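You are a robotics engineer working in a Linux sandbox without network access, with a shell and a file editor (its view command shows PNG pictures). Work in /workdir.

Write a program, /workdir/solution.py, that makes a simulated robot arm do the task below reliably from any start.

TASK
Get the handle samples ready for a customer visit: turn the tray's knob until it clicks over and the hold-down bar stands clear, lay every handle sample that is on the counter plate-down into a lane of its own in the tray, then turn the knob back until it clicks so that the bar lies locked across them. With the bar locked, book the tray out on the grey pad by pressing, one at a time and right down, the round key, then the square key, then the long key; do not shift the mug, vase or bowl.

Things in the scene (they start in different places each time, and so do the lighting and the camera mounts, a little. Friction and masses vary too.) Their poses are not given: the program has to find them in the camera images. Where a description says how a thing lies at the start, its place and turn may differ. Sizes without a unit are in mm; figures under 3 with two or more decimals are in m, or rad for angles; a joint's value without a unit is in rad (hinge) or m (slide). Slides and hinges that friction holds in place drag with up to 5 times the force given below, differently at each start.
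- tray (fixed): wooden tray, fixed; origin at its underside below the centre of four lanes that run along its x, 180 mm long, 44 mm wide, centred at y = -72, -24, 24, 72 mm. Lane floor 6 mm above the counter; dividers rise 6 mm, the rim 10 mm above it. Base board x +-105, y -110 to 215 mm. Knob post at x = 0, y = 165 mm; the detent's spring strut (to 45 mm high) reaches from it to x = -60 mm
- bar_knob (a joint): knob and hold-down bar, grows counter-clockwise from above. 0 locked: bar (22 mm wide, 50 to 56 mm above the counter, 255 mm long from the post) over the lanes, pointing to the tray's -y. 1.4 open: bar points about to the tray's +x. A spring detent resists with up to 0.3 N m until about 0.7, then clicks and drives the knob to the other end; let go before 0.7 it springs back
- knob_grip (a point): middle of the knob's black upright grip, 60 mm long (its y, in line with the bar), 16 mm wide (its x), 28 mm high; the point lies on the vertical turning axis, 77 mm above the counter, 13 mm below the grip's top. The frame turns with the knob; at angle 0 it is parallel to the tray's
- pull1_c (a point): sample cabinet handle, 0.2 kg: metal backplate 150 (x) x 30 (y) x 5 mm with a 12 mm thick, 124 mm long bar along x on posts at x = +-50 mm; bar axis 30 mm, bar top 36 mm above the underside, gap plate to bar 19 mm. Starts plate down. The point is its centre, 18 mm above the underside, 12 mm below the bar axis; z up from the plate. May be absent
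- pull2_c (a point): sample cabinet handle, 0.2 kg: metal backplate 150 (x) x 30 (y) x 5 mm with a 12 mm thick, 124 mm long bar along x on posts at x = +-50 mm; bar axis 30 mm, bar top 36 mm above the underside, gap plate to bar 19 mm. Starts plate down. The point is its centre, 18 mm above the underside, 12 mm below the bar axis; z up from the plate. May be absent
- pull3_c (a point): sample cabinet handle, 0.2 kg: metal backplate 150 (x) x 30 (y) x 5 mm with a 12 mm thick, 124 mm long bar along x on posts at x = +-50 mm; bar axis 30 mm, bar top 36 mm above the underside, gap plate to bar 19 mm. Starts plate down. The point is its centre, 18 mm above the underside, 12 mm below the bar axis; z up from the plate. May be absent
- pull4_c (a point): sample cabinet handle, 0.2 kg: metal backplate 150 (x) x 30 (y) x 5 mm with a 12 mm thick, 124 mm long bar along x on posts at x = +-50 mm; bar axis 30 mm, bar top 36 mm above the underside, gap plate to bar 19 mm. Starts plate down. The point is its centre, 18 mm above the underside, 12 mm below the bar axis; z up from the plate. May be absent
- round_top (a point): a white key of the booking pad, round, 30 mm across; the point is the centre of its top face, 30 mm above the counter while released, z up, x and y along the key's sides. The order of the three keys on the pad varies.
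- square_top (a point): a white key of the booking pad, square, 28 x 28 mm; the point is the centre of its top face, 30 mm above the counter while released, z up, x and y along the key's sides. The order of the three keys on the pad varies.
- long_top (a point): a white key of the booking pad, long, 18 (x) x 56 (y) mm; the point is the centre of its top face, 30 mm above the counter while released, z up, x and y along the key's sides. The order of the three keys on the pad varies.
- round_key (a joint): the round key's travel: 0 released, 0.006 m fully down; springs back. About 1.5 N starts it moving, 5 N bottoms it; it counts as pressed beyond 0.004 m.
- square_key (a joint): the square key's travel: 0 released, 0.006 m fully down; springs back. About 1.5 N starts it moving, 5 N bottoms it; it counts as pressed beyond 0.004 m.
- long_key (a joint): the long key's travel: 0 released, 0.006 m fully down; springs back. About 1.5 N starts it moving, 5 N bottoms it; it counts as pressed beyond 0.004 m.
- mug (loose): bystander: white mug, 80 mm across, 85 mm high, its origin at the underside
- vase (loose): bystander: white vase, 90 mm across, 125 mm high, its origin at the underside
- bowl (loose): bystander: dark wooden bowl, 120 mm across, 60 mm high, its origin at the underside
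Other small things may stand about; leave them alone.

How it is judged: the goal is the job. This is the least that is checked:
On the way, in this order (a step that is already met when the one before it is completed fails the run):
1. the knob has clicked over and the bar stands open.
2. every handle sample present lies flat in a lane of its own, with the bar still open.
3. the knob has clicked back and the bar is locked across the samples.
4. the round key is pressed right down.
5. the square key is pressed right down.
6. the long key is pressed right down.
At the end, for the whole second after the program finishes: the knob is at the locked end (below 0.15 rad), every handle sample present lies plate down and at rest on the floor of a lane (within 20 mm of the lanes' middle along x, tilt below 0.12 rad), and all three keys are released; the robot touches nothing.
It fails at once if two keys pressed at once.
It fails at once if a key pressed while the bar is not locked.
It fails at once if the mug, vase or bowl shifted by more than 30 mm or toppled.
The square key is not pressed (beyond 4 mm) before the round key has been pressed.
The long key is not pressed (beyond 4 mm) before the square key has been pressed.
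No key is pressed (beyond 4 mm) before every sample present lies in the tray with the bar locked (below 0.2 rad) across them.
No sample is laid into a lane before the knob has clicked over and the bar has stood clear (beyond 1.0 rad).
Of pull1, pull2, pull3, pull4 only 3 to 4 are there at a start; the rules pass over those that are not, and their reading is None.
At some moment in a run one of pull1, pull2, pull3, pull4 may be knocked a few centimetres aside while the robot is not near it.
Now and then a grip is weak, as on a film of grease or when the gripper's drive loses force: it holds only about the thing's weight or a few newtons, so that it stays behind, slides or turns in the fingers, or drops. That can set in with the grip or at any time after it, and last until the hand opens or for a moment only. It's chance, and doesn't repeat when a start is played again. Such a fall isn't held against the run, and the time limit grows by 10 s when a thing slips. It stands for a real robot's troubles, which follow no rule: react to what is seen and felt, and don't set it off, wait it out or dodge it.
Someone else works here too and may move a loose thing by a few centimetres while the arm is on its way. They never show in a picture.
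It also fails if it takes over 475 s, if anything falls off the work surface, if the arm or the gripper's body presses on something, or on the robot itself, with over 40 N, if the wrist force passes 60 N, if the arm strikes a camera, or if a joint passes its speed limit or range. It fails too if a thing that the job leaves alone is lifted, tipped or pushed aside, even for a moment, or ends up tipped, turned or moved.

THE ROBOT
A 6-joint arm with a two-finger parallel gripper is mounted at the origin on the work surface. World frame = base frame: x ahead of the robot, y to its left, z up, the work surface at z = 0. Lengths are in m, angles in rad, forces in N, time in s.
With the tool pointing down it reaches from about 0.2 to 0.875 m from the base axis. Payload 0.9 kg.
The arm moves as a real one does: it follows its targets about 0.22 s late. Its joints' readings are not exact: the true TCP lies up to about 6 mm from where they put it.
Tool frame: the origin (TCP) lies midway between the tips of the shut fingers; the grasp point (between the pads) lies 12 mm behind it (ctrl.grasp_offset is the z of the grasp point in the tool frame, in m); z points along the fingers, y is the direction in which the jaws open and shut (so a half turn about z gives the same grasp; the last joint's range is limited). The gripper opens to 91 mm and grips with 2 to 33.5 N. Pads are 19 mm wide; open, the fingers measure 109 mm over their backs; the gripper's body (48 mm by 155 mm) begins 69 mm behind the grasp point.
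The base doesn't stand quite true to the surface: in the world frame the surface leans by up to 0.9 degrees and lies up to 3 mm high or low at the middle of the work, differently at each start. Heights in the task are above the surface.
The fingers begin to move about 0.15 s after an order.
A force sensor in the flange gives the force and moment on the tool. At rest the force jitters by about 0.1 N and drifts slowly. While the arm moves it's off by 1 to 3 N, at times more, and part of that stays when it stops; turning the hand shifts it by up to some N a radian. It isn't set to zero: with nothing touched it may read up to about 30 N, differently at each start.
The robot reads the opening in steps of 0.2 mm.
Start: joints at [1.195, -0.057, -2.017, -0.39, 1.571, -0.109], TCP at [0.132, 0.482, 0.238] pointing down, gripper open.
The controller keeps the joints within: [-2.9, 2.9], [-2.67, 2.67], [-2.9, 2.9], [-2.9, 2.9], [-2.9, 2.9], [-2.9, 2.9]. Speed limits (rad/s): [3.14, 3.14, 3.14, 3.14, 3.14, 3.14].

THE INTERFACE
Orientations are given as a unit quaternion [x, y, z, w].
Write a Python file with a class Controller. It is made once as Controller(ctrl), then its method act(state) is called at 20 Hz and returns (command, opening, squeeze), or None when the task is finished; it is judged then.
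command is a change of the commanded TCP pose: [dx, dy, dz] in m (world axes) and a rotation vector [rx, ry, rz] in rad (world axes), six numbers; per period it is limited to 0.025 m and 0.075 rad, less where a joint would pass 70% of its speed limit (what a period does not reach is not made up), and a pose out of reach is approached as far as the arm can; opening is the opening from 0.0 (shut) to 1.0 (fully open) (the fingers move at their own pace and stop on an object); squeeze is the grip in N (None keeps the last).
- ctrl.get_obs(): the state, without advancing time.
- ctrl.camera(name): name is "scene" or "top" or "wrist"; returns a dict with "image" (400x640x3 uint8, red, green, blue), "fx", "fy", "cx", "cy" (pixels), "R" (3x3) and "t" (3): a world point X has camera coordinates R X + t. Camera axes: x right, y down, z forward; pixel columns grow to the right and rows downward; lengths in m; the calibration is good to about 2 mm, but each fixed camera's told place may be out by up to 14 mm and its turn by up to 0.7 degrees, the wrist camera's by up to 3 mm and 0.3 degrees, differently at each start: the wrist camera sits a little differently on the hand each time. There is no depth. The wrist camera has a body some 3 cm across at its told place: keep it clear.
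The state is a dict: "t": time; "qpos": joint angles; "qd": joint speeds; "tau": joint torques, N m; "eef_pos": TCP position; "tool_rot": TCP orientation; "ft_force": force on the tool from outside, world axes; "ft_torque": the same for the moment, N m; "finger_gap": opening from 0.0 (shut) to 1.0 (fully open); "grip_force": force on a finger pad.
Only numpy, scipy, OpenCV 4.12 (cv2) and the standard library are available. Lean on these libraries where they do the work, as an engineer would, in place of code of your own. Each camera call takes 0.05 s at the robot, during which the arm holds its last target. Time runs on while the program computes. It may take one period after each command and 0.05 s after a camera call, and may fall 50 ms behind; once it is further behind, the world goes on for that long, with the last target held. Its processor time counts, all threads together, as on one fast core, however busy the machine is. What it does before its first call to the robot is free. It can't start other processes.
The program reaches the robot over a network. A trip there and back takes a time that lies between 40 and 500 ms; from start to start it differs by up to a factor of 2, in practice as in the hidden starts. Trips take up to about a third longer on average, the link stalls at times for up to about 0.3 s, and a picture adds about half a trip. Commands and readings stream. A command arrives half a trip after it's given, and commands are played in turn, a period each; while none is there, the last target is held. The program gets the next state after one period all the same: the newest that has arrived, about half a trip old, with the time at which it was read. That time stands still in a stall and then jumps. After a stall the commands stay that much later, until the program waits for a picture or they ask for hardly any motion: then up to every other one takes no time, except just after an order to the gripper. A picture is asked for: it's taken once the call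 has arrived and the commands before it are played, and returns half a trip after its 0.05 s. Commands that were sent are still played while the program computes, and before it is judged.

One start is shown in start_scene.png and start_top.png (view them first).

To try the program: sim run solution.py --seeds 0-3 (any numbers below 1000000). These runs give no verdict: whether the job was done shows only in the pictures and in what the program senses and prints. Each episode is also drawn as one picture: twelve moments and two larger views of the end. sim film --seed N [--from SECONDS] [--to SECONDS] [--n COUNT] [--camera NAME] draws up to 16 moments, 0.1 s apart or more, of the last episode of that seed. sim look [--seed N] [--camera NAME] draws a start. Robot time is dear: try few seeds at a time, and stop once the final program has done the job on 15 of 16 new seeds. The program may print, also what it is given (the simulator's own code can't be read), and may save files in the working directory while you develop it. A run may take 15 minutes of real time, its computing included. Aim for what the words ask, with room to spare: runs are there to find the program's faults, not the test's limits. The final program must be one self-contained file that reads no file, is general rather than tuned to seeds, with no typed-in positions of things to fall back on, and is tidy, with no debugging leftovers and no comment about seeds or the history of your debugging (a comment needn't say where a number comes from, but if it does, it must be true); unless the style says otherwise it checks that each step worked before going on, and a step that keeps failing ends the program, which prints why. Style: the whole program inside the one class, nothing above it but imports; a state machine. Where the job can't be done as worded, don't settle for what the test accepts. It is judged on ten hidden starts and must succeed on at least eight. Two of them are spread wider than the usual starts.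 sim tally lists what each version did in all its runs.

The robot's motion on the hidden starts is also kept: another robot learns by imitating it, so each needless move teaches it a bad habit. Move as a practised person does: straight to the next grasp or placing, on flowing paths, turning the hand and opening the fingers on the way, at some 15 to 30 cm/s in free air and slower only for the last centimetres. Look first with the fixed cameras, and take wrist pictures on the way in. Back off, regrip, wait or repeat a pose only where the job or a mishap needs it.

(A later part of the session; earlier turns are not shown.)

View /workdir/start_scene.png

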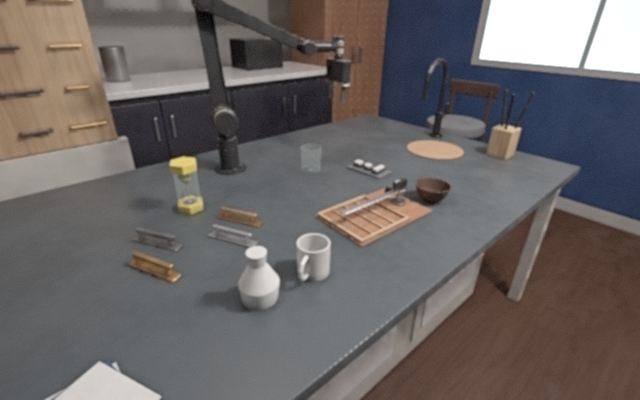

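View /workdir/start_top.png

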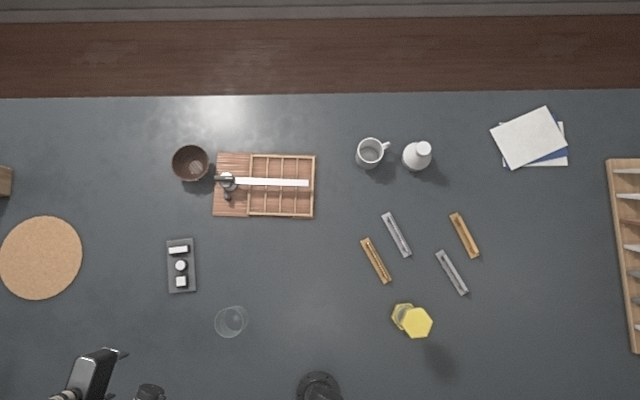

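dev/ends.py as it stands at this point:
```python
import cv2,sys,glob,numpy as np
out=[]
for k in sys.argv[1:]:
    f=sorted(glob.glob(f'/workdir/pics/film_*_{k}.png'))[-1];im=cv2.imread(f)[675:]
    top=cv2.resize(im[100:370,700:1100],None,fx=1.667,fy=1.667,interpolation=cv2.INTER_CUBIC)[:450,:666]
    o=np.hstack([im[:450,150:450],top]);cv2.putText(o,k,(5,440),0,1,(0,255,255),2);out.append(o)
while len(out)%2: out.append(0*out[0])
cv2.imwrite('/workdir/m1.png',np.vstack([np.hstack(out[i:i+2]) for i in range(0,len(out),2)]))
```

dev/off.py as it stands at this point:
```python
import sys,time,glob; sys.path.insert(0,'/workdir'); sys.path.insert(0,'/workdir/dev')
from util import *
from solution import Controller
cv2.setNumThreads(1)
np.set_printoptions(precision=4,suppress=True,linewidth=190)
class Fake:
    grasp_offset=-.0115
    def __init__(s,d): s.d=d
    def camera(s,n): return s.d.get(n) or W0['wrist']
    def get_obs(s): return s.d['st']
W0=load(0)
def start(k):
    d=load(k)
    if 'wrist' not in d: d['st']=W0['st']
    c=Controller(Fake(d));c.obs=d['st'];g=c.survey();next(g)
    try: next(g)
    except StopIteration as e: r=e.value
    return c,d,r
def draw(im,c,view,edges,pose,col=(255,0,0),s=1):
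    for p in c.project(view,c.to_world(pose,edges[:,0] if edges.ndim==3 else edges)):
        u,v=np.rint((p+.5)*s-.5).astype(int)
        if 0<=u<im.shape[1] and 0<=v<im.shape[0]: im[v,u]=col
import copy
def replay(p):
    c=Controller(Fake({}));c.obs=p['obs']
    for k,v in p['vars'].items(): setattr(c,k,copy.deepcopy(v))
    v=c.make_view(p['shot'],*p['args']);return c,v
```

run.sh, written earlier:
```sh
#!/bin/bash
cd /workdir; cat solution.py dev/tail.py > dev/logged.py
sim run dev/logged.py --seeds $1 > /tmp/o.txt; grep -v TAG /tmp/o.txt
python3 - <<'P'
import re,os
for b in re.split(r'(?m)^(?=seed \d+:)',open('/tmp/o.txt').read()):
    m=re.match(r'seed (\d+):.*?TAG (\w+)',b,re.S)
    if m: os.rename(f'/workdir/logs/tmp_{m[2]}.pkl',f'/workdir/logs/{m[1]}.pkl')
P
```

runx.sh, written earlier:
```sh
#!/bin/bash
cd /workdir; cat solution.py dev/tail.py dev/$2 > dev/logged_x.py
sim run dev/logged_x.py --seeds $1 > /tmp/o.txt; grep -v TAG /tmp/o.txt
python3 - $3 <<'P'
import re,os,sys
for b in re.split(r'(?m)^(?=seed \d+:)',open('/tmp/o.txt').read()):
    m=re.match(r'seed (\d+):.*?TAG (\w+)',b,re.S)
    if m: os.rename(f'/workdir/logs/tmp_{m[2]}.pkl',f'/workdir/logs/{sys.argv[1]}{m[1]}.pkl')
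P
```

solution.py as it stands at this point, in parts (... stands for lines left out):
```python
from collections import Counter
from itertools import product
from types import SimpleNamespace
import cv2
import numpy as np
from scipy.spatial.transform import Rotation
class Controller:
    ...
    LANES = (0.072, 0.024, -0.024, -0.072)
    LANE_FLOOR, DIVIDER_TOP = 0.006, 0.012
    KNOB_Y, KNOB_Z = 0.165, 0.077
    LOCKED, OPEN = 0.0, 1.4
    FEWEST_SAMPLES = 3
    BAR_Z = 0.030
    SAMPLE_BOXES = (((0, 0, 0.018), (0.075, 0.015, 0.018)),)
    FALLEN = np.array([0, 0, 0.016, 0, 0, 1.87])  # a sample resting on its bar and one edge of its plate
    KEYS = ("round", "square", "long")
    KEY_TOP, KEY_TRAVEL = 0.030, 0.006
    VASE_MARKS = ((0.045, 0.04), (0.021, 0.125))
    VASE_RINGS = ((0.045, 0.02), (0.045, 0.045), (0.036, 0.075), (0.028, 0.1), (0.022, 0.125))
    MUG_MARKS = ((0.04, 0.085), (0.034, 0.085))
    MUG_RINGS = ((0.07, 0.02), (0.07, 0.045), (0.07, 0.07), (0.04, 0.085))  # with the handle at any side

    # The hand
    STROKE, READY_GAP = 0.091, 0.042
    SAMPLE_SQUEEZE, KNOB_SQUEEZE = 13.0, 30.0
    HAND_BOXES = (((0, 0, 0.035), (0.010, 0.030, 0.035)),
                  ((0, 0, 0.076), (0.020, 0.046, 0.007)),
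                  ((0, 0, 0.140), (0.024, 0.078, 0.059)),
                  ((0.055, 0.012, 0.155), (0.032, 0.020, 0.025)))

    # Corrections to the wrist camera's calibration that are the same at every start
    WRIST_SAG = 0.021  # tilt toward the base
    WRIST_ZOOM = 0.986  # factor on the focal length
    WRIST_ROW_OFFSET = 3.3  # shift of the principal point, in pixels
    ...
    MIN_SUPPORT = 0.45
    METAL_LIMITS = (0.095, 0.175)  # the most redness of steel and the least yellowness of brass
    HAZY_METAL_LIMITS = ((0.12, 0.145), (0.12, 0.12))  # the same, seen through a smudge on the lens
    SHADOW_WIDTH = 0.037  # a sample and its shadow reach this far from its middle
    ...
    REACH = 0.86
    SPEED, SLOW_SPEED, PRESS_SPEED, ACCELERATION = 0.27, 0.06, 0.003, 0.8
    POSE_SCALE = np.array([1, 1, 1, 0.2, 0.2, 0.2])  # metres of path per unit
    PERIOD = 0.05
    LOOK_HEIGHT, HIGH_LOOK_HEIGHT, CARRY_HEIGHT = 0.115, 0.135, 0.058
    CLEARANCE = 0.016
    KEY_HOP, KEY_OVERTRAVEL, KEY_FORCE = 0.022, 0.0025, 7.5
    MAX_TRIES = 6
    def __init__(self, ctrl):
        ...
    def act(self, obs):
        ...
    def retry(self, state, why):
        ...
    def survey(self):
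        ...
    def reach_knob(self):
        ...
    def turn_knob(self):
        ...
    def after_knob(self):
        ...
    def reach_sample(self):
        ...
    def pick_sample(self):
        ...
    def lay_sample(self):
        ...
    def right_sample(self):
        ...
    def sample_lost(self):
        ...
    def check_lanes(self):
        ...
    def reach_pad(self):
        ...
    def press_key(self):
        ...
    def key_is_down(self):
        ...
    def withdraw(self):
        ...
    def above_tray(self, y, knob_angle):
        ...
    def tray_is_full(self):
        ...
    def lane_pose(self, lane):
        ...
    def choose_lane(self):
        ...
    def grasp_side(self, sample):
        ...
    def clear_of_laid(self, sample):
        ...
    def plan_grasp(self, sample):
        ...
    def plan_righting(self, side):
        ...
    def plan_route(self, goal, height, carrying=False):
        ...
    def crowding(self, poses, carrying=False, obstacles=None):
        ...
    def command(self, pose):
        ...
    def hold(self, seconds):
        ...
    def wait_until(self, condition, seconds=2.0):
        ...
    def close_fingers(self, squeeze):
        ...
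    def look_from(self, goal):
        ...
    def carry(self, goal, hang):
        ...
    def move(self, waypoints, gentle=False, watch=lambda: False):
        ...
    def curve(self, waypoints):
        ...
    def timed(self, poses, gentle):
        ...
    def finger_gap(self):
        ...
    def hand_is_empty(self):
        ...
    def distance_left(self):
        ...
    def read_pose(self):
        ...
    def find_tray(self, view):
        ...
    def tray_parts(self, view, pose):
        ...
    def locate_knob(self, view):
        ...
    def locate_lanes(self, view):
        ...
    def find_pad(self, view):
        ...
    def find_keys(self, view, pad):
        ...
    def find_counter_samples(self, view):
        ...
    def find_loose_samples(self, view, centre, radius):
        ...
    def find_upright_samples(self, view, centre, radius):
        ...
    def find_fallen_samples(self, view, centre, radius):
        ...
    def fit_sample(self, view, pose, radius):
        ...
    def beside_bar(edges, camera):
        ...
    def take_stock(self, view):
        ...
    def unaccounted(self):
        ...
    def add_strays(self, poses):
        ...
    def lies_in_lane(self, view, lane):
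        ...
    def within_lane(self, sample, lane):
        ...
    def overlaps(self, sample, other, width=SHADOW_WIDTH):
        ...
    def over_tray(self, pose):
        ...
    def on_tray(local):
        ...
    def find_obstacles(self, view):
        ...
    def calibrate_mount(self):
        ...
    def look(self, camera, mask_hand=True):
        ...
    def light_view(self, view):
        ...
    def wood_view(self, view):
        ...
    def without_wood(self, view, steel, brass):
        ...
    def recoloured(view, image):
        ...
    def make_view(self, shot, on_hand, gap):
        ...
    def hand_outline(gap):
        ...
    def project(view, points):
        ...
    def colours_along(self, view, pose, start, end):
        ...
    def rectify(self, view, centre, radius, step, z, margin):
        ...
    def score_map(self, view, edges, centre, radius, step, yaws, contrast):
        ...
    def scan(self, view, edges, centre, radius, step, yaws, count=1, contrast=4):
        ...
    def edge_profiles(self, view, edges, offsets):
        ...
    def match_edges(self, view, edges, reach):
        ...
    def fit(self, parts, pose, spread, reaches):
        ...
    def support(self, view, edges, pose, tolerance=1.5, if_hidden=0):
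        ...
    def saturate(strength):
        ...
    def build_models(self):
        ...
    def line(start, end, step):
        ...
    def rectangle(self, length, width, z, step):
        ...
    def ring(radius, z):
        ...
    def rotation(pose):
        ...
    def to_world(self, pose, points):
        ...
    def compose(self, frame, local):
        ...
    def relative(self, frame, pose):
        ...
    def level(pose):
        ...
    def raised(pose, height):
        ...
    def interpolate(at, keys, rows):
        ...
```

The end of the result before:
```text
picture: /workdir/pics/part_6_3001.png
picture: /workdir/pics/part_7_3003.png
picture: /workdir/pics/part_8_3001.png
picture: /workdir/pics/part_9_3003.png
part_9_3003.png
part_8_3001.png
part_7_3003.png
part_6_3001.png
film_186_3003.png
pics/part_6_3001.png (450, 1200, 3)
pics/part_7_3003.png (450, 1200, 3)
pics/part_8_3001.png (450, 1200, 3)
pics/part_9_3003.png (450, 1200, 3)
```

```bash
cd /workdir && python3 -c "
import cv2,numpy as np
rows=[]
for f,(x,y) in (('pics/part_6_3001.png',(215,140)),('pics/part_7_3003.png',(200,170))):
    im=cv2.imread(f); rows.append(np.hstack([cv2.resize(im[y:y+110,o+x:o+x+140],None,fx=5,fy=5,interpolation=cv2.INTER_CUBIC) for o in (0,600)]))
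cv2.imwrite('m1.png',np.vstack(rows))"
```

View /workdir/m1.png

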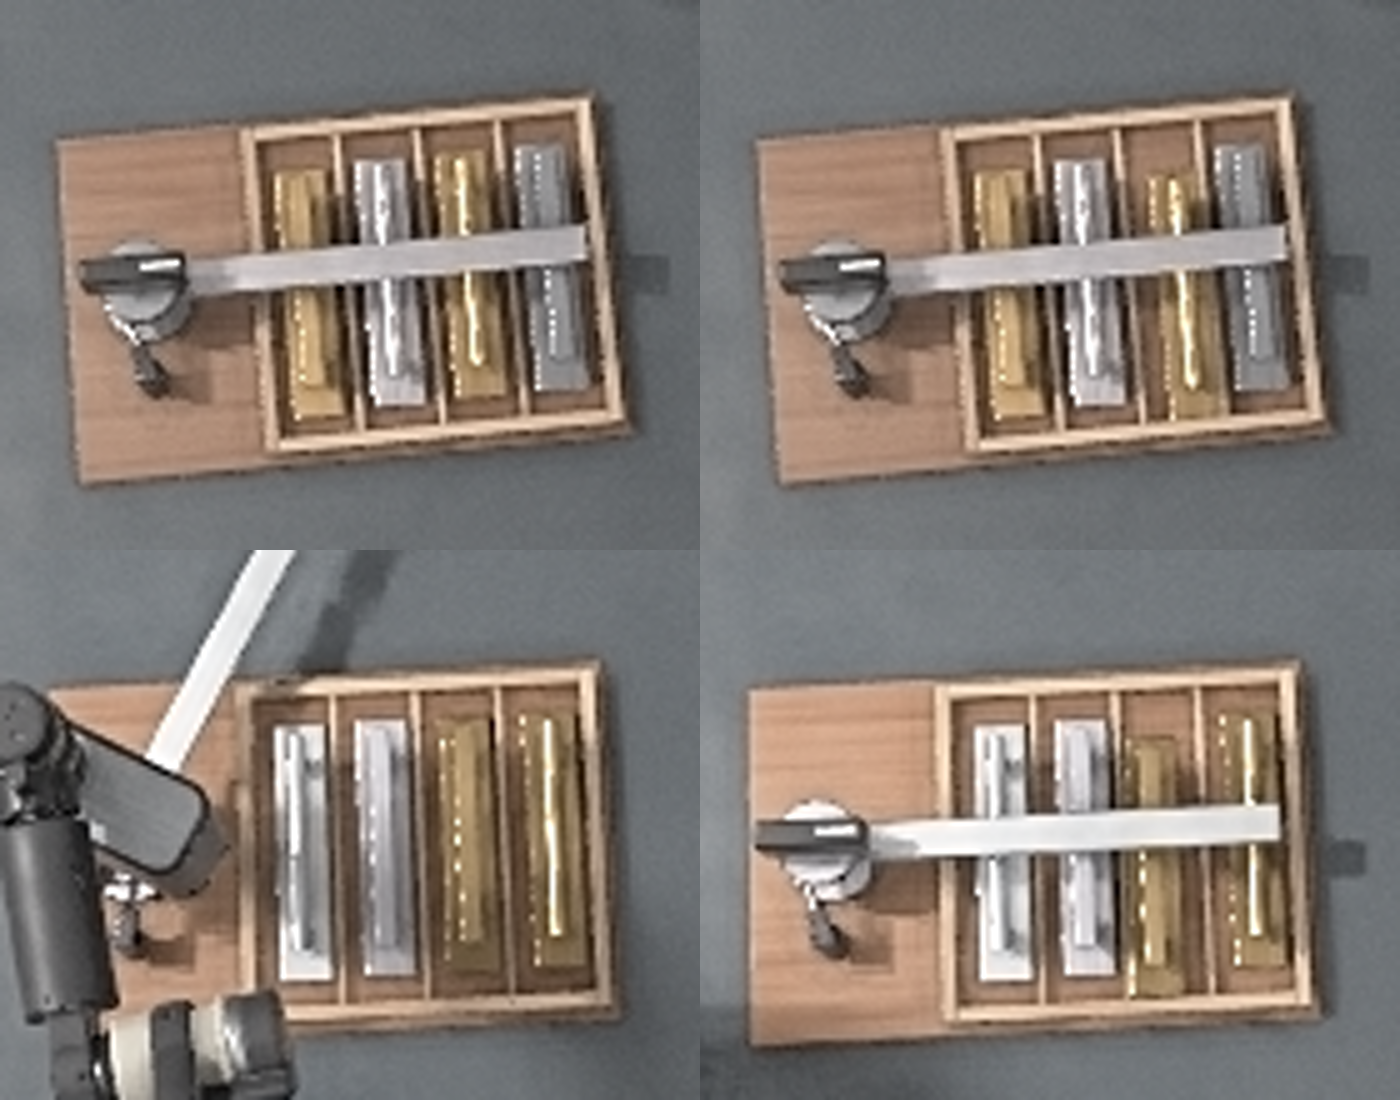

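```bash
cd /workdir && sim run solution.py --seeds 3004-3007 && python3 dev/ends.py 3004 3005 3006 3007
```

View /workdir/m1.png

```text
seed 3004: ran (61.53 s, 1.34 s of it while the program computed)
  peaks (forces smoothed over 0.04 s; joint_speed as a share of its limit): {'wrist_N': 27.54, 'joint_speed': 0.44}; upsets: ['pull2 knocked at 46.6 s']
  printed:
    The samples are locked in the tray and the tray is booked out.
seed 3005: ran (54.3 s, 1.36 s of it while the program computed)
  peaks (forces smoothed over 0.04 s; joint_speed as a share of its limit): {'wrist_N': 23.66, 'joint_speed': 0.47}; upsets: ['pull1 was moved 35 mm at 12.7 s', 'pull4 knocked at 20.6 s']
  printed:
    The samples are locked in the tray and the tray is booked out.
seed 3006: ran (61.53 s, 1.67 s of it while the program computed)
  peaks (forces smoothed over 0.04 s; joint_speed as a share of its limit): {'wrist_N': 26.79, 'joint_speed': 0.46}; upsets: ['pull1 was moved 27 mm at 11.8 s', 'pull1 knocked at 26.2 s']
  printed:
    38.2 s: sample 4 slipped from the fingers; trying again.
    The samples are locked in the tray and the tray is booked out.
seed 3007: ran (58.11 s, 1.34 s of it while the program computed)
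  peaks (forces smoothed over 0.04 s; joint_speed as a share of its limit): {'wrist_N': 39.78, 'joint_speed': 0.44}; upsets: ['pull1 was moved 22 mm at 20.1 s', 'pull4 knocked at 48.1 s']
  printed:
    The samples are locked in the tray and the tray is booked out.
seed 3004 drawn, picture: /workdir/pics/film_190_3004.png
seed 3005 drawn, picture: /workdir/pics/film_190_3005.png
seed 3006 drawn, picture: /workdir/pics/film_190_3006.png
seed 3007 drawn, picture: /workdir/pics/film_190_3007.png
4 run
```

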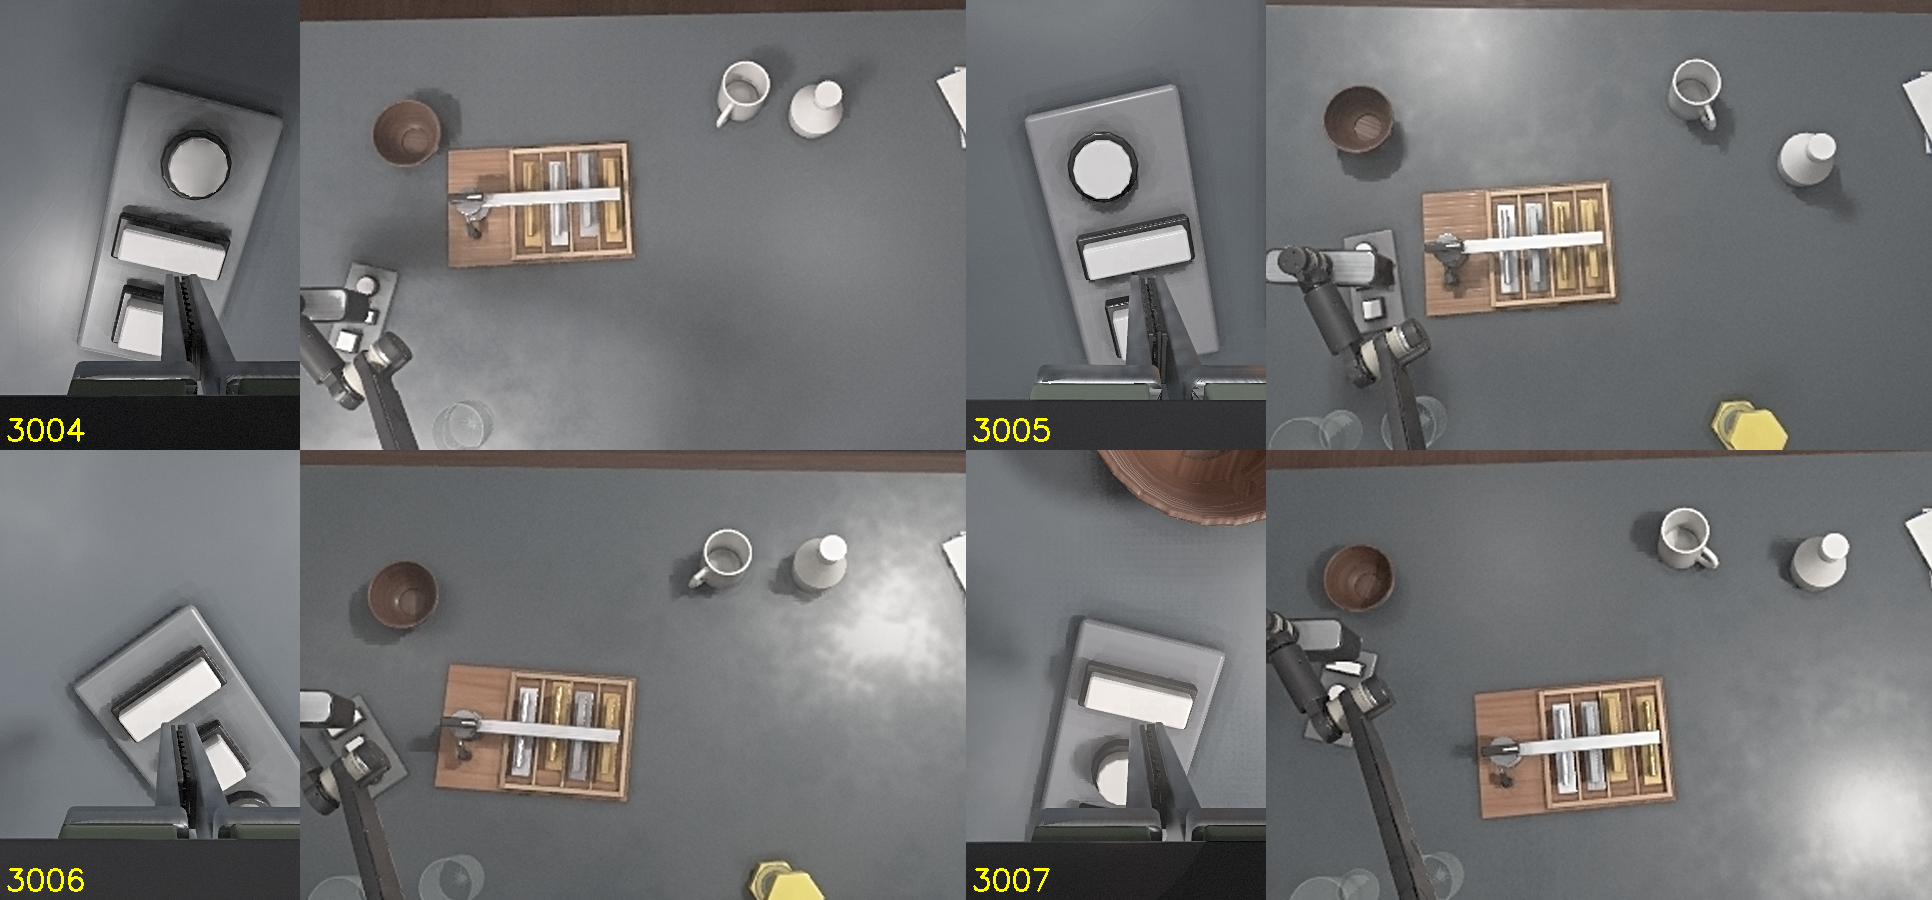

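```bash
cd /workdir && dev/run.sh 3007; cat dev/t_pk.py; echo ----; cat dev/t_key.py; echo ---; cat dev/tail.py
```

```text
seed 3007: ran (58.13 s, 1.26 s of it while the program computed)
  peaks (forces smoothed over 0.04 s; joint_speed as a share of its limit): {'wrist_N': 40.23, 'joint_speed': 0.44}; upsets: ['pull1 was moved 22 mm at 20.1 s', 'pull4 knocked at 48.1 s']
  printed:
    The samples are locked in the tray and the tray is booked out.
seed 3007 drawn, picture: /workdir/pics/film_191_3007.png
1 run
from off import *
import itertools
np.set_printoptions(precision=1)
for k in sys.argv[1:]:
    L,P=readlog(k);f0=np.median([r[1]['ft_force'] for r in L],axis=0);print(k,'tray z',P[-1]['vars']['tray'][2]*1e3)
    print('  ',*[f"{s[:6]}@{g[0][1]['t']:.0f}:{max(np.linalg.norm(r[1]['ft_force']-f0) for r in g):.0f}N"+(f"(z{g[-1][2][2]*1e3:.0f})" if s=='pick_sample' else '') for s,g in((s,list(g)) for s,g in itertools.groupby(L,lambda r:r[0]))])
----
from off import *
import itertools
np.set_printoptions(precision=1)
for k in sys.argv[1:]:
    L,P=readlog(k);f0=None
    print(k,end=': ')
    for s,g in itertools.groupby(L,lambda r:r[0]):
        g=list(g)
        if 'knob' in s and 'reach' not in s and len(g)>30:
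            F=np.array([r[1]['ft_force']-g[3][1]['ft_force'] for r in g]);print(s,F[-25],F[-1],end=' ')
    print()
    print('   ',[(s,round(list(g)[0][1]['t'],1)) for s,g in itertools.groupby(L,lambda r:r[0])])
    p=[p for p in P if p['state']=='reach_pad'][0];c,v=replay(p);pad=c.compose(c.tray,c.pad);ks=c.find_keys(v,pad)
    K=[r for r in L if r[0] in('press_key','withdraw')];f0=K[3][1]['ft_force'][2]
    for n,t in ks.items():
        R=np.array([(r[1]['eef_pos'][2]*1e3,r[1]['ft_force'][2]-f0,r[1]['t']) for r in K if np.linalg.norm(r[1]['eef_pos'][:2]-t[:2])<.006]);R=R[:R[:,0].argmin()+1];R=R[R[:,0]<t[2]*1e3+5]
        print('  ',n,'est',round(t[2]*1e3,1),'z@F',[(f,round(float(R[np.argmax(R[:,1]>f),0]),1)) for f in(1.2,2,3,4,5,6,8,12) if R[:,1].max()>f],'max',round(R[:,1].max(),1),round(R[-1,0],1))
---


Base = Controller
import pickle, hashlib
class Controller(Base):
    def __init__(s, ctrl):
        s.log=[];s.pics=[];s.tag=None
        super().__init__(ctrl)
    def make_view(s, shot, *a):
        s.pics.append(dict(state=s.state,shot=shot,args=a,i=len(s.log),t=s.obs['t'],obs=s.obs,vars={k:__import__('copy').deepcopy(getattr(s,k,None)) for k in ('pose','tray','top_tray','pad','loose','filled','lane','sample','grasp','mount','mount_error','knob','sample_count','obstacles')}))
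        if s.tag is None: s.tag=hashlib.md5(shot['image'].tobytes()).hexdigest()[:8]
        return super().make_view(shot,*a)
    def act(s, obs):
        r=super().act(obs)
        s.log.append((s.state,obs,None if s.pose is None else s.pose.copy(),s.gap))
        if r is None or len(s.log)%20==0: 
            s.flush()
            if r is None or len(s.log)==20: print('TAG',s.tag)
        return r
    nl=0;npics=0
    def flush(s):
        with open(f'/workdir/logs/tmp_{s.tag}.pkl','ab') as f: pickle.dump((s.log[s.nl:],s.pics[s.npics:]),f)
        s.nl,s.npics=len(s.log),len(s.pics)
```

```bash
cd /workdir/dev && python3 t_pk.py 3007 2000; python3 t_key.py 3007 2000; python3 - <<'P'
from off import *
np.set_printoptions(precision=1,suppress=True)
L,P=readlog('3007');f0=np.median([r[1]['ft_force'] for r in L],axis=0)
F=np.array([np.linalg.norm(r[1]['ft_force']-f0) for r in L]);i=F.argmax()
for r in L[i-22:i+14]: print(r[0],round(r[1]['t'],2),r[1]['eef_pos']*1e3,r[2][:3]*1e3,r[1]['ft_force']-f0)
P
```

```text
3007 tray z 5.482642658049
   survey@0:2N reach_@0:3N turn_k@6:39N reach_@10:40N pick_s@12:2N(z24) lay_sa@15:5N reach_@17:3N pick_s@20:2N(z25) lay_sa@22:4N reach_@25:3N pick_s@27:2N(z25) lay_sa@29:4N reach_@32:3N pick_s@35:3N(z28) lay_sa@37:4N check_@40:2N turn_k@41:10N reach_@46:8N press_@49:16N withdr@56:17N done@56:16N
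2000 tray z 5.459442482853317
   survey@0:1N reach_@0:3N turn_k@6:27N reach_@9:28N pick_s@12:2N(z27) lay_sa@14:3N reach_@17:3N pick_s@20:2N(z26) lay_sa@22:5N reach_@25:3N pick_s@28:2N(z28) lay_sa@30:4N reach_@34:7N pick_s@36:2N(z29) lay_sa@39:4N check_@42:3N turn_k@43:8N reach_@48:7N press_@50:21N withdr@56:19N done@56:15N
3007: turn_knob [ 2.3  1.  -1. ] [ 25.9   7.4 -25. ] turn_knob [0.9 4.  1.6] [ 3.   6.9 -1. ] 
    [('survey', 0.0), ('reach_knob', 0.0), ('turn_knob', 5.8), ('reach_sample', 9.9), ('pick_sample', 12.3), ('lay_sample', 14.6), ('reach_sample', 17.4), ('pick_sample', 19.8), ('lay_sample', 22.0), ('reach_sample', 24.9), ('pick_sample', 27.1), ('lay_sample', 29.4), ('reach_sample', 32.1), ('pick_sample', 34.8), ('lay_sample', 37.0), ('check_lanes', 40.1), ('turn_knob', 41.4), ('reach_pad', 46.3), ('press_key', 48.6), ('withdraw', 55.6), ('done', 56.2)]
   round est 29.1 z@F [(1.2, 27.9), (2, 27.9), (3, 24.7), (4, 23.8), (5, 23.4), (6, 22.7), (8, 22.7)] max 11.1 22.6
   square est 29.1 z@F [(1.2, 26.9), (2, 26.9), (3, 25.2), (4, 24.4), (5, 22.7), (6, 22.4), (8, 22.4), (12, 22.3)] max 12.8 22.3
   long est 29.1 z@F [(1.2, 28.5), (2, 28.5), (3, 25.6), (4, 24.1), (5, 22.8), (6, 22.8), (8, 22.8), (12, 22.7)] max 12.3 22.7
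2000: turn_knob [1.1 0.3 0.2] [ 21.    8.7 -12.8] turn_knob [5.7 3.  0. ] [3.1 2.6 0.9] 
    [('survey', 0.0), ('reach_knob', 0.0), ('turn_knob', 5.5), ('reach_sample', 9.4), ('pick_sample', 12.1), ('lay_sample', 14.2), ('reach_sample', 17.3), ('pick_sample', 20.2), ('lay_sample', 22.3), ('reach_sample', 25.5), ('pick_sample', 28.3), ('lay_sample', 30.3), ('reach_sample', 33.5), ('pick_sample', 36.5), ('lay_sample', 38.6), ('check_lanes', 41.7), ('turn_knob', 43.0), ('reach_pad', 47.5), ('press_key', 49.8), ('withdraw', 55.6), ('done', 56.1)]
   round est 30.6 z@F [(1.2, 29.7), (2, 29.7), (3, 26.4), (4, 25.4), (5, 24.0), (6, 24.0), (8, 24.0)] max 11.3 23.9
   square est 30.6 z@F [(1.2, 27.7), (2, 27.7), (3, 27.7), (4, 25.9), (5, 24.2), (6, 23.9), (8, 23.9), (12, 23.9)] max 14.6 23.8
   long est 30.6 z@F [(1.2, 29.1), (2, 26.7), (3, 25.3), (4, 25.3), (5, 24.0), (6, 24.0), (8, 24.0), (12, 24.0)] max 13.5 24.0
turn_knob 9.27 [426.4 133.3  72.3] [424.5 133.1  71.5] [ 14.4   5.1 -10.7]
turn_knob 9.32 [426.6 133.4  72.3] [424.5 133.1  71.5] [ 15.9   6.2 -11.1]
turn_knob 9.37 [426.8 133.5  72.3] [424.5 133.1  71.5] [ 17.4   6.4 -13.1]
turn_knob 9.42 [427.  133.6  72.3] [424.5 133.1  71.5] [ 19.3   7.  -15.2]
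turn_knob 9.47 [427.2 133.7  72.3] [424.5 133.1  71.5] [ 20.6   8.6 -17.1]
turn_knob 9.52 [427.4 133.9  72.3] [424.5 133.1  71.5] [ 21.4   8.5 -17.5]
turn_knob 9.55 [427.5 134.   72.3] [424.5 133.1  71.5] [ 22.1   9.3 -18.7]
turn_knob 9.59 [427.6 134.1  72.4] [424.5 133.1  71.5] [ 22.6   7.7 -18.8]
turn_knob 9.64 [427.7 134.3  72.4] [424.5 133.1  71.5] [ 23.9   8.6 -19.9]
turn_knob 9.69 [427.9 134.5  72.4] [424.5 133.1  71.5] [ 25.7   9.5 -20.3]
turn_knob 9.74 [428.  134.7  72.4] [424.5 133.1  71.5] [ 26.6   8.6 -22. ]
turn_knob 9.82 [428.2 135.   72.4] [424.5 133.1  71.5] [ 27.3  10.1 -23.2]
turn_knob 9.88 [428.2 135.2  72.4] [424.5 133.1  71.5] [ 26.5   9.6 -24.6]
turn_knob 9.93 [428.3 135.4  72.4] [424.5 133.1  71.5] [ 27.7  10.  -25.2]
turn_knob 9.94 [428.3 135.5  72.4] [424.5 133.1  71.5] [ 27.    8.9 -24.6]
turn_knob 9.94 [428.3 135.5  72.4] [424.5 133.1  71.5] [ 27.    8.9 -24.6]
reach_sample 9.94 [428.3 135.5  72.4] [424.5 133.1  73.2] [ 27.    8.9 -24.6]
reach_sample 9.97 [428.3 135.6  72.4] [424.5 133.1  75.5] [ 28.4  10.  -25.2]
reach_sample 10.03 [428.3 135.7  72.4] [424.5 133.1  80.3] [ 28.8   9.6 -25. ]
reach_sample 10.07 [428.4 135.8  72.4] [424.5 133.1  87.1] [ 28.6  10.  -25.6]
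reach_sample 10.12 [428.4 135.9  72.4] [425.  132.6  95.1] [ 28.7  10.5 -25.7]
reach_sample 10.27 [428.4 136.   72.4] [427.  130.5 102.1] [ 28.7   9.4 -26.2]
reach_sample 10.32 [428.4 136.   72.4] [430.8 126.7 108.2] [ 29.    9.  -26.2]
reach_sample 10.4 [428.4 136.   72.4] [436.2 121.  113.2] [ 27.7   8.8 -24.6]
reach_sample 10.45 [428.4 136.   72.4] [443.1 113.9 116.8] [ 27.8   8.7 -25.3]
reach_sample 10.5 [428.4 136.   72.4] [450.5 106.4 119. ] [ 27.6   8.9 -25.3]
reach_sample 10.57 [428.4 136.   72.4] [458.   98.7 120.2] [ 27.8   9.3 -25.4]
reach_sample 10.62 [428.3 136.1  72.4] [465.4  91.  120.8] [ 18.5   6.5 -12.9]
reach_sample 10.67 [425.6 135.8  71.3] [472.9  83.3 120.8] [ 0.3  0.4 -0.5]
reach_sample 10.72 [424.  134.1  70.3] [480.4  75.6 120.8] [-0.3  0.5  0.3]
reach_sample 10.75 [423.8 133.4  70.5] [487.9  67.9 120.8] [-0.2  0.7 -0. ]
reach_sample 10.8 [423.7 132.5  71.5] [495.4  60.2 120.8] [ 0.4 -1.  -0.3]
reach_sample 10.85 [422.9 132.5  73. ] [502.9  52.5 120.8] [-0.5  0.4 -0.6]
reach_sample 10.9 [422.6 132.4  75.9] [510.3  44.8 120.8] [ 0.1  0.1 -0.1]
reach_sample 10.97 [423.2 132.4  82.3] [517.8  37.1 120.8] [-0.7 -0.   1. ]
reach_sample 11.02 [424.2 132.1  88. ] [525.3  29.4 120.8] [-0.4 -0.   0.4]
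```

```bash
cd /workdir/dev && ls -lt ../logs | head -50 | awk '{print $6,$7,$8,$9}' | tr '\n' ';'; cat > t_kf.py <<'P'
from off import *
import itertools,glob,os
np.set_printoptions(precision=1,suppress=True,linewidth=200)
fs=sorted(glob.glob('/workdir/logs/*.pkl'),key=os.path.getmtime)[-int(sys.argv[1]):]
for f in fs:
    k=os.path.basename(f)[:-4]
    try:L,P=readlog(k)
    except Exception as e: continue
    out=[]
    idx=[i for i in range(1,len(L)) if L[i][0]=='turn_knob' and L[i-1][0]!='turn_knob']
    for i in idx:
        j=i
        while j<len(L) and L[j][0]=='turn_knob': j+=1
        g=L[i:j+6]
        if len(g)<40: continue
        f0=g[5][1]['ft_force'];F=np.array([r[1]['ft_force']-f0 for r in g]);m=np.linalg.norm(F,axis=1).argmax()
        yaw=np.array([(Rotation.from_quat(r[1]['tool_rot'])*Rotation.from_euler('x',np.pi)).as_euler('ZYX')[0] for r in g]);goal=L[j-1][2]
        c=np.argmax((np.abs(yaw-goal[3])<.55)&(np.arange(len(g))>len(g)-45))
        gaps=[r[1]['finger_gap']*91 for r in g[c-12:j-i]]
        out.append(f"pk{np.linalg.norm(F[m]):5.1f} F{F[m]} d{(g[-1][1]['eef_pos']-goal[:3])*1e3} click{np.linalg.norm(F[c]):5.1f} gap{max(gaps):5.1f}")
    print(f'{k:8}',' | '.join(out))
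P
grep -n "Rotation" off.py | head -2; python3 t_kf.py 60
```

```text
   ;Jan 6 09:13 3007.pkl;Jan 6 09:08 2000.pkl;Jan 6 09:07 k100.pkl;Jan 6 09:01 z2000.pkl;Jan 6 08:55 y1000.pkl;Jan 6 08:55 y1003.pkl;Jan 6 08:42 s103.pkl;Jan 6 08:40 t99.pkl;Jan 6 08:40 t103.pkl;Jan 6 08:31 d3.pkl;Jan 6 08:31 d6.pkl;Jan 6 08:23 d95.pkl;Jan 6 08:21 118.pkl;Jan 6 08:20 129.pkl;Jan 6 08:20 110.pkl;Jan 6 08:14 11.pkl;Jan 6 08:14 119.pkl;Jan 6 08:14 0.pkl;Jan 6 08:14 3.pkl;Jan 6 08:09 6.pkl;Jan 6 08:01 c11.pkl;Jan 6 08:01 c15.pkl;Jan 6 08:01 c6.pkl;Jan 6 08:01 c3.pkl;c3       
c6       
c15      
c11      
6        
3        
0        
119      
11       
110      
129      
118      
d95      
d6       
d3       
t103     
t99      
s103     
y1003    
y1000    
Traceback (most recent call last):
  File "/workdir/dev/t_kf.py", line 17, in <module>
    yaw=np.array([(Rotation.from_quat(r[1]['tool_rot'])*Rotation.from_euler('x',np.pi)).as_euler('ZYX')[0] for r in g]);goal=L[j-1][2]
                   ^^^^^^^^
NameError: name 'Rotation' is not defined
```

```bash
cd /workdir/dev && python3 - <<'P'
from off import *
import itertools
for k in ('y1000','0'):
    L,P=readlog(k);print([s for s,g in itertools.groupby(L,lambda r:r[0])][:6])
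P
sed -i "s/^import itertools,glob,os/import itertools,glob,os\nfrom scipy.spatial.transform import Rotation\nT=lambda s:'knob' in s and 'reach' not in s/; s/L\[i\]\[0\]=='turn_knob' and L\[i-1\]\[0\]!='turn_knob'/T(L[i][0]) and not T(L[i-1][0])/; s/L\[j\]\[0\]=='turn_knob'/T(L[j][0])/" t_kf.py; python3 t_kf.py 60
```

```text
['survey', 'reach_knob', 'reach_pad', 'press_key', 'withdraw', 'done']
['survey', 'reach_knob', 'open_knob', 'reach_sample', 'pick_sample', 'lay_sample']
c3       
c6       
c15      
c11      
6        pk 15.6 F[-10.5  -4.   10.8] d[-1.  -0.1  0.7] click 14.5 gap 15.8
3        pk 15.2 F[-8.1 -3.3 12.5] d[-0.  -0.9  0.7] click 11.7 gap 16.1 | pk  9.9 F[-6.  -2.3  7.5] d[ 1.  -0.1  0.7] click  5.3 gap 16.0
0        pk 15.7 F[-6.3 -3.4 13.9] d[-0.8 -0.7  0.6] click 15.3 gap 16.0 | pk 22.6 F[-16.7  -9.7  11.8] d[ 0.3 -1.5  0.6] click 21.3 gap 16.0
119      pk 23.2 F[-16.2  -6.1  15.4] d[-1.6 -0.8  0.6] click 18.9 gap 16.0 | pk 12.5 F[-10.7   0.2   6.3] d[ 0.3 -1.7  0.7] click 10.6 gap 16.0
11       pk 21.2 F[-14.   -6.8  14.4] d[-0.3 -0.7  0.7] click 19.4 gap 16.0 | pk 15.6 F[-8.8 -4.1 12.2] d[ 0.5 -1.4  0.7] click 12.2 gap 16.0
110      pk  9.8 F[ 8.  -4.8 -2.9] d[1.7 0.1 1. ] click  7.4 gap 16.0 | pk  7.2 F[-2.9  6.6 -0.6] d[0.6 0.7 0.7] click  4.8 gap 16.0
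129      pk  4.9 F[ 4.4 -1.6 -1.6] d[1.1 0.2 0.8] click  2.3 gap 16.0 | pk  5.0 F[-1.7  3.   3.6] d[0.5 0.4 0.7] click  3.5 gap 16.0
118      pk  5.4 F[ 4.5  2.5 -1.5] d[0.8 0.1 0.7] click  3.3 gap 16.0 | pk  3.5 F[-0.7 -0.   3.4] d[0.6 0.4 0.9] click  1.4 gap 15.8
d95      pk 17.9 F[15.3  6.2 -6.9] d[2.5 0.4 0.7] click 13.0 gap 15.8
d6       pk 10.2 F[ 9.5  3.8 -0.4] d[1.  0.1 0.9] click  8.0 gap 15.8
d3       pk 11.3 F[10.1  1.5 -4.9] d[1.3 0.3 0.9] click 10.3 gap 16.0 | pk  8.1 F[-5.5  0.6  5.9] d[1.  1.4 0.8] click  2.7 gap 16.0
t103     pk  8.4 F[ 7.7 -0.4 -3.2] d[1.4 0.2 0.8] click  7.4 gap 16.0 | pk  6.2 F[ 5.3  0.8 -3.3] d[0.5 0.3 0.7] click  3.8 gap 16.0
t99      pk 16.3 F[14.5  3.9 -6.4] d[2.5 2.5 0.8] click 14.5 gap 16.0 | pk  4.9 F[0.5 3.2 3.7] d[-0.1  2.9  0.9] click  2.7 gap 15.8
s103     pk  8.4 F[ 7.7 -0.4 -3.2] d[1.4 0.2 0.8] click  7.4 gap 16.0
y1003    
y1000    
z2000    pk 24.9 F[ 20.2   8.  -12.2] d[3.4 2.4 0.9] click 18.6 gap 15.8
k100     pk  7.6 F[ 6.4 -2.2 -3.5] d[-0.3 -0.3 -0.9] click  1.8 gap 44.1 | pk 10.4 F[ 6.2  8.3 -0.5] d[ 0.4 -1.9  0.1] click  5.8 gap 45.2 | pk 14.8 F[11.8  1.6 -8.8] d[1.  0.5 1. ] click  1.2 gap 42.5
2000     pk 27.3 F[ 22.2   8.7 -13.2] d[3.6 2.4 0.9] click 18.9 gap 15.8 | pk  8.3 F[ 6.1  5.5 -1.1] d[0.6 3.2 1.8] click  5.1 gap 16.0
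3007     pk 39.0 F[ 27.2   7.9 -26.8] d[3.9 2.9 0.9] click 31.1 gap 16.0 | pk 10.0 F[ 5.5  7.8 -3.1] d[0.6 3.9 1.2] click  7.6 gap 16.0
```

```bash
cd /workdir && cat > dev/tail_sq.py <<'P'

Base2=Controller
class Controller(Base2):
    KNOB_SQUEEZE=18.0
    n=0
    def pick_sample(s):
        return "done"
        yield
P
dev/runx.sh 3007 tail_sq.py q; cd dev; python3 t_kf.py 2
```

```text
seed 3007: ran (14.82 s, 0.9 s of it while the program computed)
  peaks (forces smoothed over 0.04 s; joint_speed as a share of its limit): {'wrist_N': 38.31, 'joint_speed': 0.42}
  printed:
seed 3007 drawn, picture: /workdir/pics/film_192_3007.png
1 run
3007     pk 39.0 F[ 27.2   7.9 -26.8] d[3.9 2.9 0.9] click 31.1 gap 16.0 | pk 10.0 F[ 5.5  7.8 -3.1] d[0.6 3.9 1.2] click  7.6 gap 16.0
q3007    pk 37.4 F[ 26.3   8.2 -25.3] d[3.8 2.9 0.9] click 32.3 gap 16.0
```

```bash
cd /workdir && sed -i 's/KNOB_SQUEEZE=18.0/KNOB_SQUEEZE=13.0/' dev/tail_sq.py && dev/runx.sh 3007,2000 tail_sq.py r; cd dev; python3 t_kf.py 2; python3 - <<'P'
from off import *
from scipy.spatial.transform import Rotation
np.set_printoptions(precision=1,suppress=True)
L,P=readlog('r3007');g=[r for r in L if r[0]=='turn_knob'];f0=g[3][1]['ft_force'];m0=g[3][1]['ft_torque']
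i=[k for k,r in enumerate(L) if r[0]=='turn_knob'][-1]
for r in L[i-40:i+14:2]: print(r[0],round(r[1]['t'],2),round((Rotation.from_quat(r[1]['tool_rot'])*Rotation.from_euler('x',np.pi)).as_euler('ZYX')[0],2),r[1]['ft_force']-f0,round((r[1]['ft_torque']-m0)[2],2),round(r[1]['finger_gap']*91,1),round(r[1]['grip_force'],1))
P
```

```text
seed 3007: ran (14.92 s, 0.94 s of it while the program computed)
  peaks (forces smoothed over 0.04 s; joint_speed as a share of its limit): {'wrist_N': 32.52, 'joint_speed': 0.45}
  printed:
seed 2000: ran (14.47 s, 0.88 s of it while the program computed)
  peaks (forces smoothed over 0.04 s; joint_speed as a share of its limit): {'wrist_N': 26.54, 'joint_speed': 0.44}; upsets: ['pull1 was moved 18 mm at 12.1 s']
  printed:
seed 2000 drawn, picture: /workdir/pics/film_194_2000.png
seed 3007 drawn, picture: /workdir/pics/film_194_3007.png
2 run
r2000    pk 26.1 F[ 20.5   8.9 -13.4] d[3.5 2.5 0.8] click 19.3 gap 16.9
r3007    pk 31.4 F[ 22.3   6.5 -21.1] d[3.4 3.1 1.1] click 31.4 gap 17.4
turn_knob 8.03 -1.51 [ 0.5  0.3 -0.5] -0.0 42.0 0.0
turn_knob 8.12 -1.51 [-0.4 -0.1 -0.2] -0.01 42.0 0.0
turn_knob 8.2 -1.51 [ 0.5 -0.3 -0.8] -0.0 42.0 0.0
turn_knob 8.3 -1.51 [ 0.6 -0.3 -0.1] -0.0 42.0 0.0
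turn_knob 8.43 -1.51 [-0.5 -0.  -0.3] -0.01 40.2 0.0
turn_knob 8.53 -1.51 [-0.8 -0.4 -0.2] -0.01 28.3 0.0
turn_knob 8.6 -1.51 [-0.1 -0.1 -0.4] -0.01 18.7 0.0
turn_knob 8.7 -1.51 [ 2.5 -0.1 -1.4] 0.12 16.0 13.0
turn_knob 8.83 -1.5 [ 1.8  0.8 -0.6] -0.16 16.0 13.0
turn_knob 8.93 -1.47 [ 2.9 -0.3 -0.9] -0.35 16.1 13.2
turn_knob 9.0 -1.43 [ 2.8 -0.8 -1.8] -0.36 16.1 13.2
turn_knob 9.1 -1.34 [ 7.6  0.9 -3.6] -0.38 16.4 13.4
turn_knob 9.24 -1.18 [10.   1.3 -7.9] -0.39 17.1 13.8
turn_knob 9.34 -1.06 [ 13.2   2.8 -10.3] -0.4 17.4 14.0
turn_knob 9.44 -0.93 [ 16.3   4.8 -15. ] -0.37 17.4 13.8
turn_knob 9.54 -0.8 [ 19.5   5.6 -18.6] -0.32 17.2 13.5
turn_knob 9.62 -0.7 [ 20.7   3.9 -20.3] -0.3 17.1 13.3
turn_knob 9.72 -0.57 [ 22.1   5.3 -19. ] -0.14 16.0 13.0
turn_knob 9.85 -0.4 [ 20.5   5.8 -18.2] -0.05 16.0 13.0
turn_knob 9.94 -0.3 [ 19.1   5.1 -17.3] -0.0 16.1 12.9
turn_knob 9.94 -0.3 [ 19.1   5.1 -17.3] -0.0 16.1 12.9
reach_sample 10.0 -0.25 [ 18.9   5.4 -16.1] 0.03 16.1 12.9
reach_sample 10.1 -0.2 [ 19.1   5.4 -15.9] 0.05 16.1 12.9
reach_sample 10.29 -0.15 [ 19.9   4.9 -17.5] 0.07 16.1 13.0
reach_sample 10.43 -0.14 [ 17.9   4.4 -15.8] 0.07 16.1 12.9
reach_sample 10.53 -0.14 [ 17.9   4.6 -15.8] 0.06 16.1 12.9
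reach_sample 10.64 -0.14 [ 18.    4.7 -16. ] 0.08 16.1 12.9
```

```bash
cd /workdir && python3 - <<'P'
s=open('solution.py').read()
a="    SAMPLE_SQUEEZE, KNOB_SQUEEZE = 13.0, 30.0\n"
b="    SAMPLE_SQUEEZE = 13.0\n    KNOB_SQUEEZE = 16.0  # beats the detent, yet lets the fingers slide if the hand is off the knob's axis\n"
assert a in s
open('solution.py','w').write(s.replace(a,b))
P
md5sum solution.py; sim run solution.py --seeds 4000-4003 && python3 dev/ends.py 4000 4001 4002 4003
```

View /workdir/m1.png

```text
6cad21456c9f1e6327f0017333c4bb08  solution.py
seed 4000: ran (52.62 s, 1.54 s of it while the program computed)
  peaks (forces smoothed over 0.04 s; joint_speed as a share of its limit): {'wrist_N': 27.39, 'joint_speed': 0.47}; upsets: ['pull2 knocked at 13.1 s', 'pull1 was moved 28 mm at 13.4 s']
  printed:
    29.8 s: sample 3 slipped from the fingers; trying again.
    The samples are locked in the tray and the tray is booked out.
seed 4001: ran (50.26 s, 1.32 s of it while the program computed)
  peaks (forces smoothed over 0.04 s; joint_speed as a share of its limit): {'wrist_N': 22.33, 'joint_speed': 0.45}
  printed:
    The samples are locked in the tray and the tray is booked out.
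seed 4002: ran (59.83 s, 1.33 s of it while the program computed)
  peaks (forces smoothed over 0.04 s; joint_speed as a share of its limit): {'wrist_N': 21.97, 'joint_speed': 0.46}; upsets: ['pull1 knocked at 11.0 s', 'pull1 was moved 17 mm at 12.2 s']
  printed:
    The samples are locked in the tray and the tray is booked out.
seed 4003: ran (57.79 s, 1.75 s of it while the program computed)
  peaks (forces smoothed over 0.04 s; joint_speed as a share of its limit): {'wrist_N': 18.77, 'joint_speed': 0.46}; upsets: ['pull1 knocked at 17.9 s']
  printed:
    24.1 s: sample 2 slipped from the fingers; trying again.
    The samples are locked in the tray and the tray is booked out.
seed 4000 drawn, picture: /workdir/pics/film_198_4000.png
seed 4001 drawn, picture: /workdir/pics/film_198_4001.png
seed 4002 drawn, picture: /workdir/pics/film_198_4002.png
seed 4003 drawn, picture: /workdir/pics/film_198_4003.png
4 run
```

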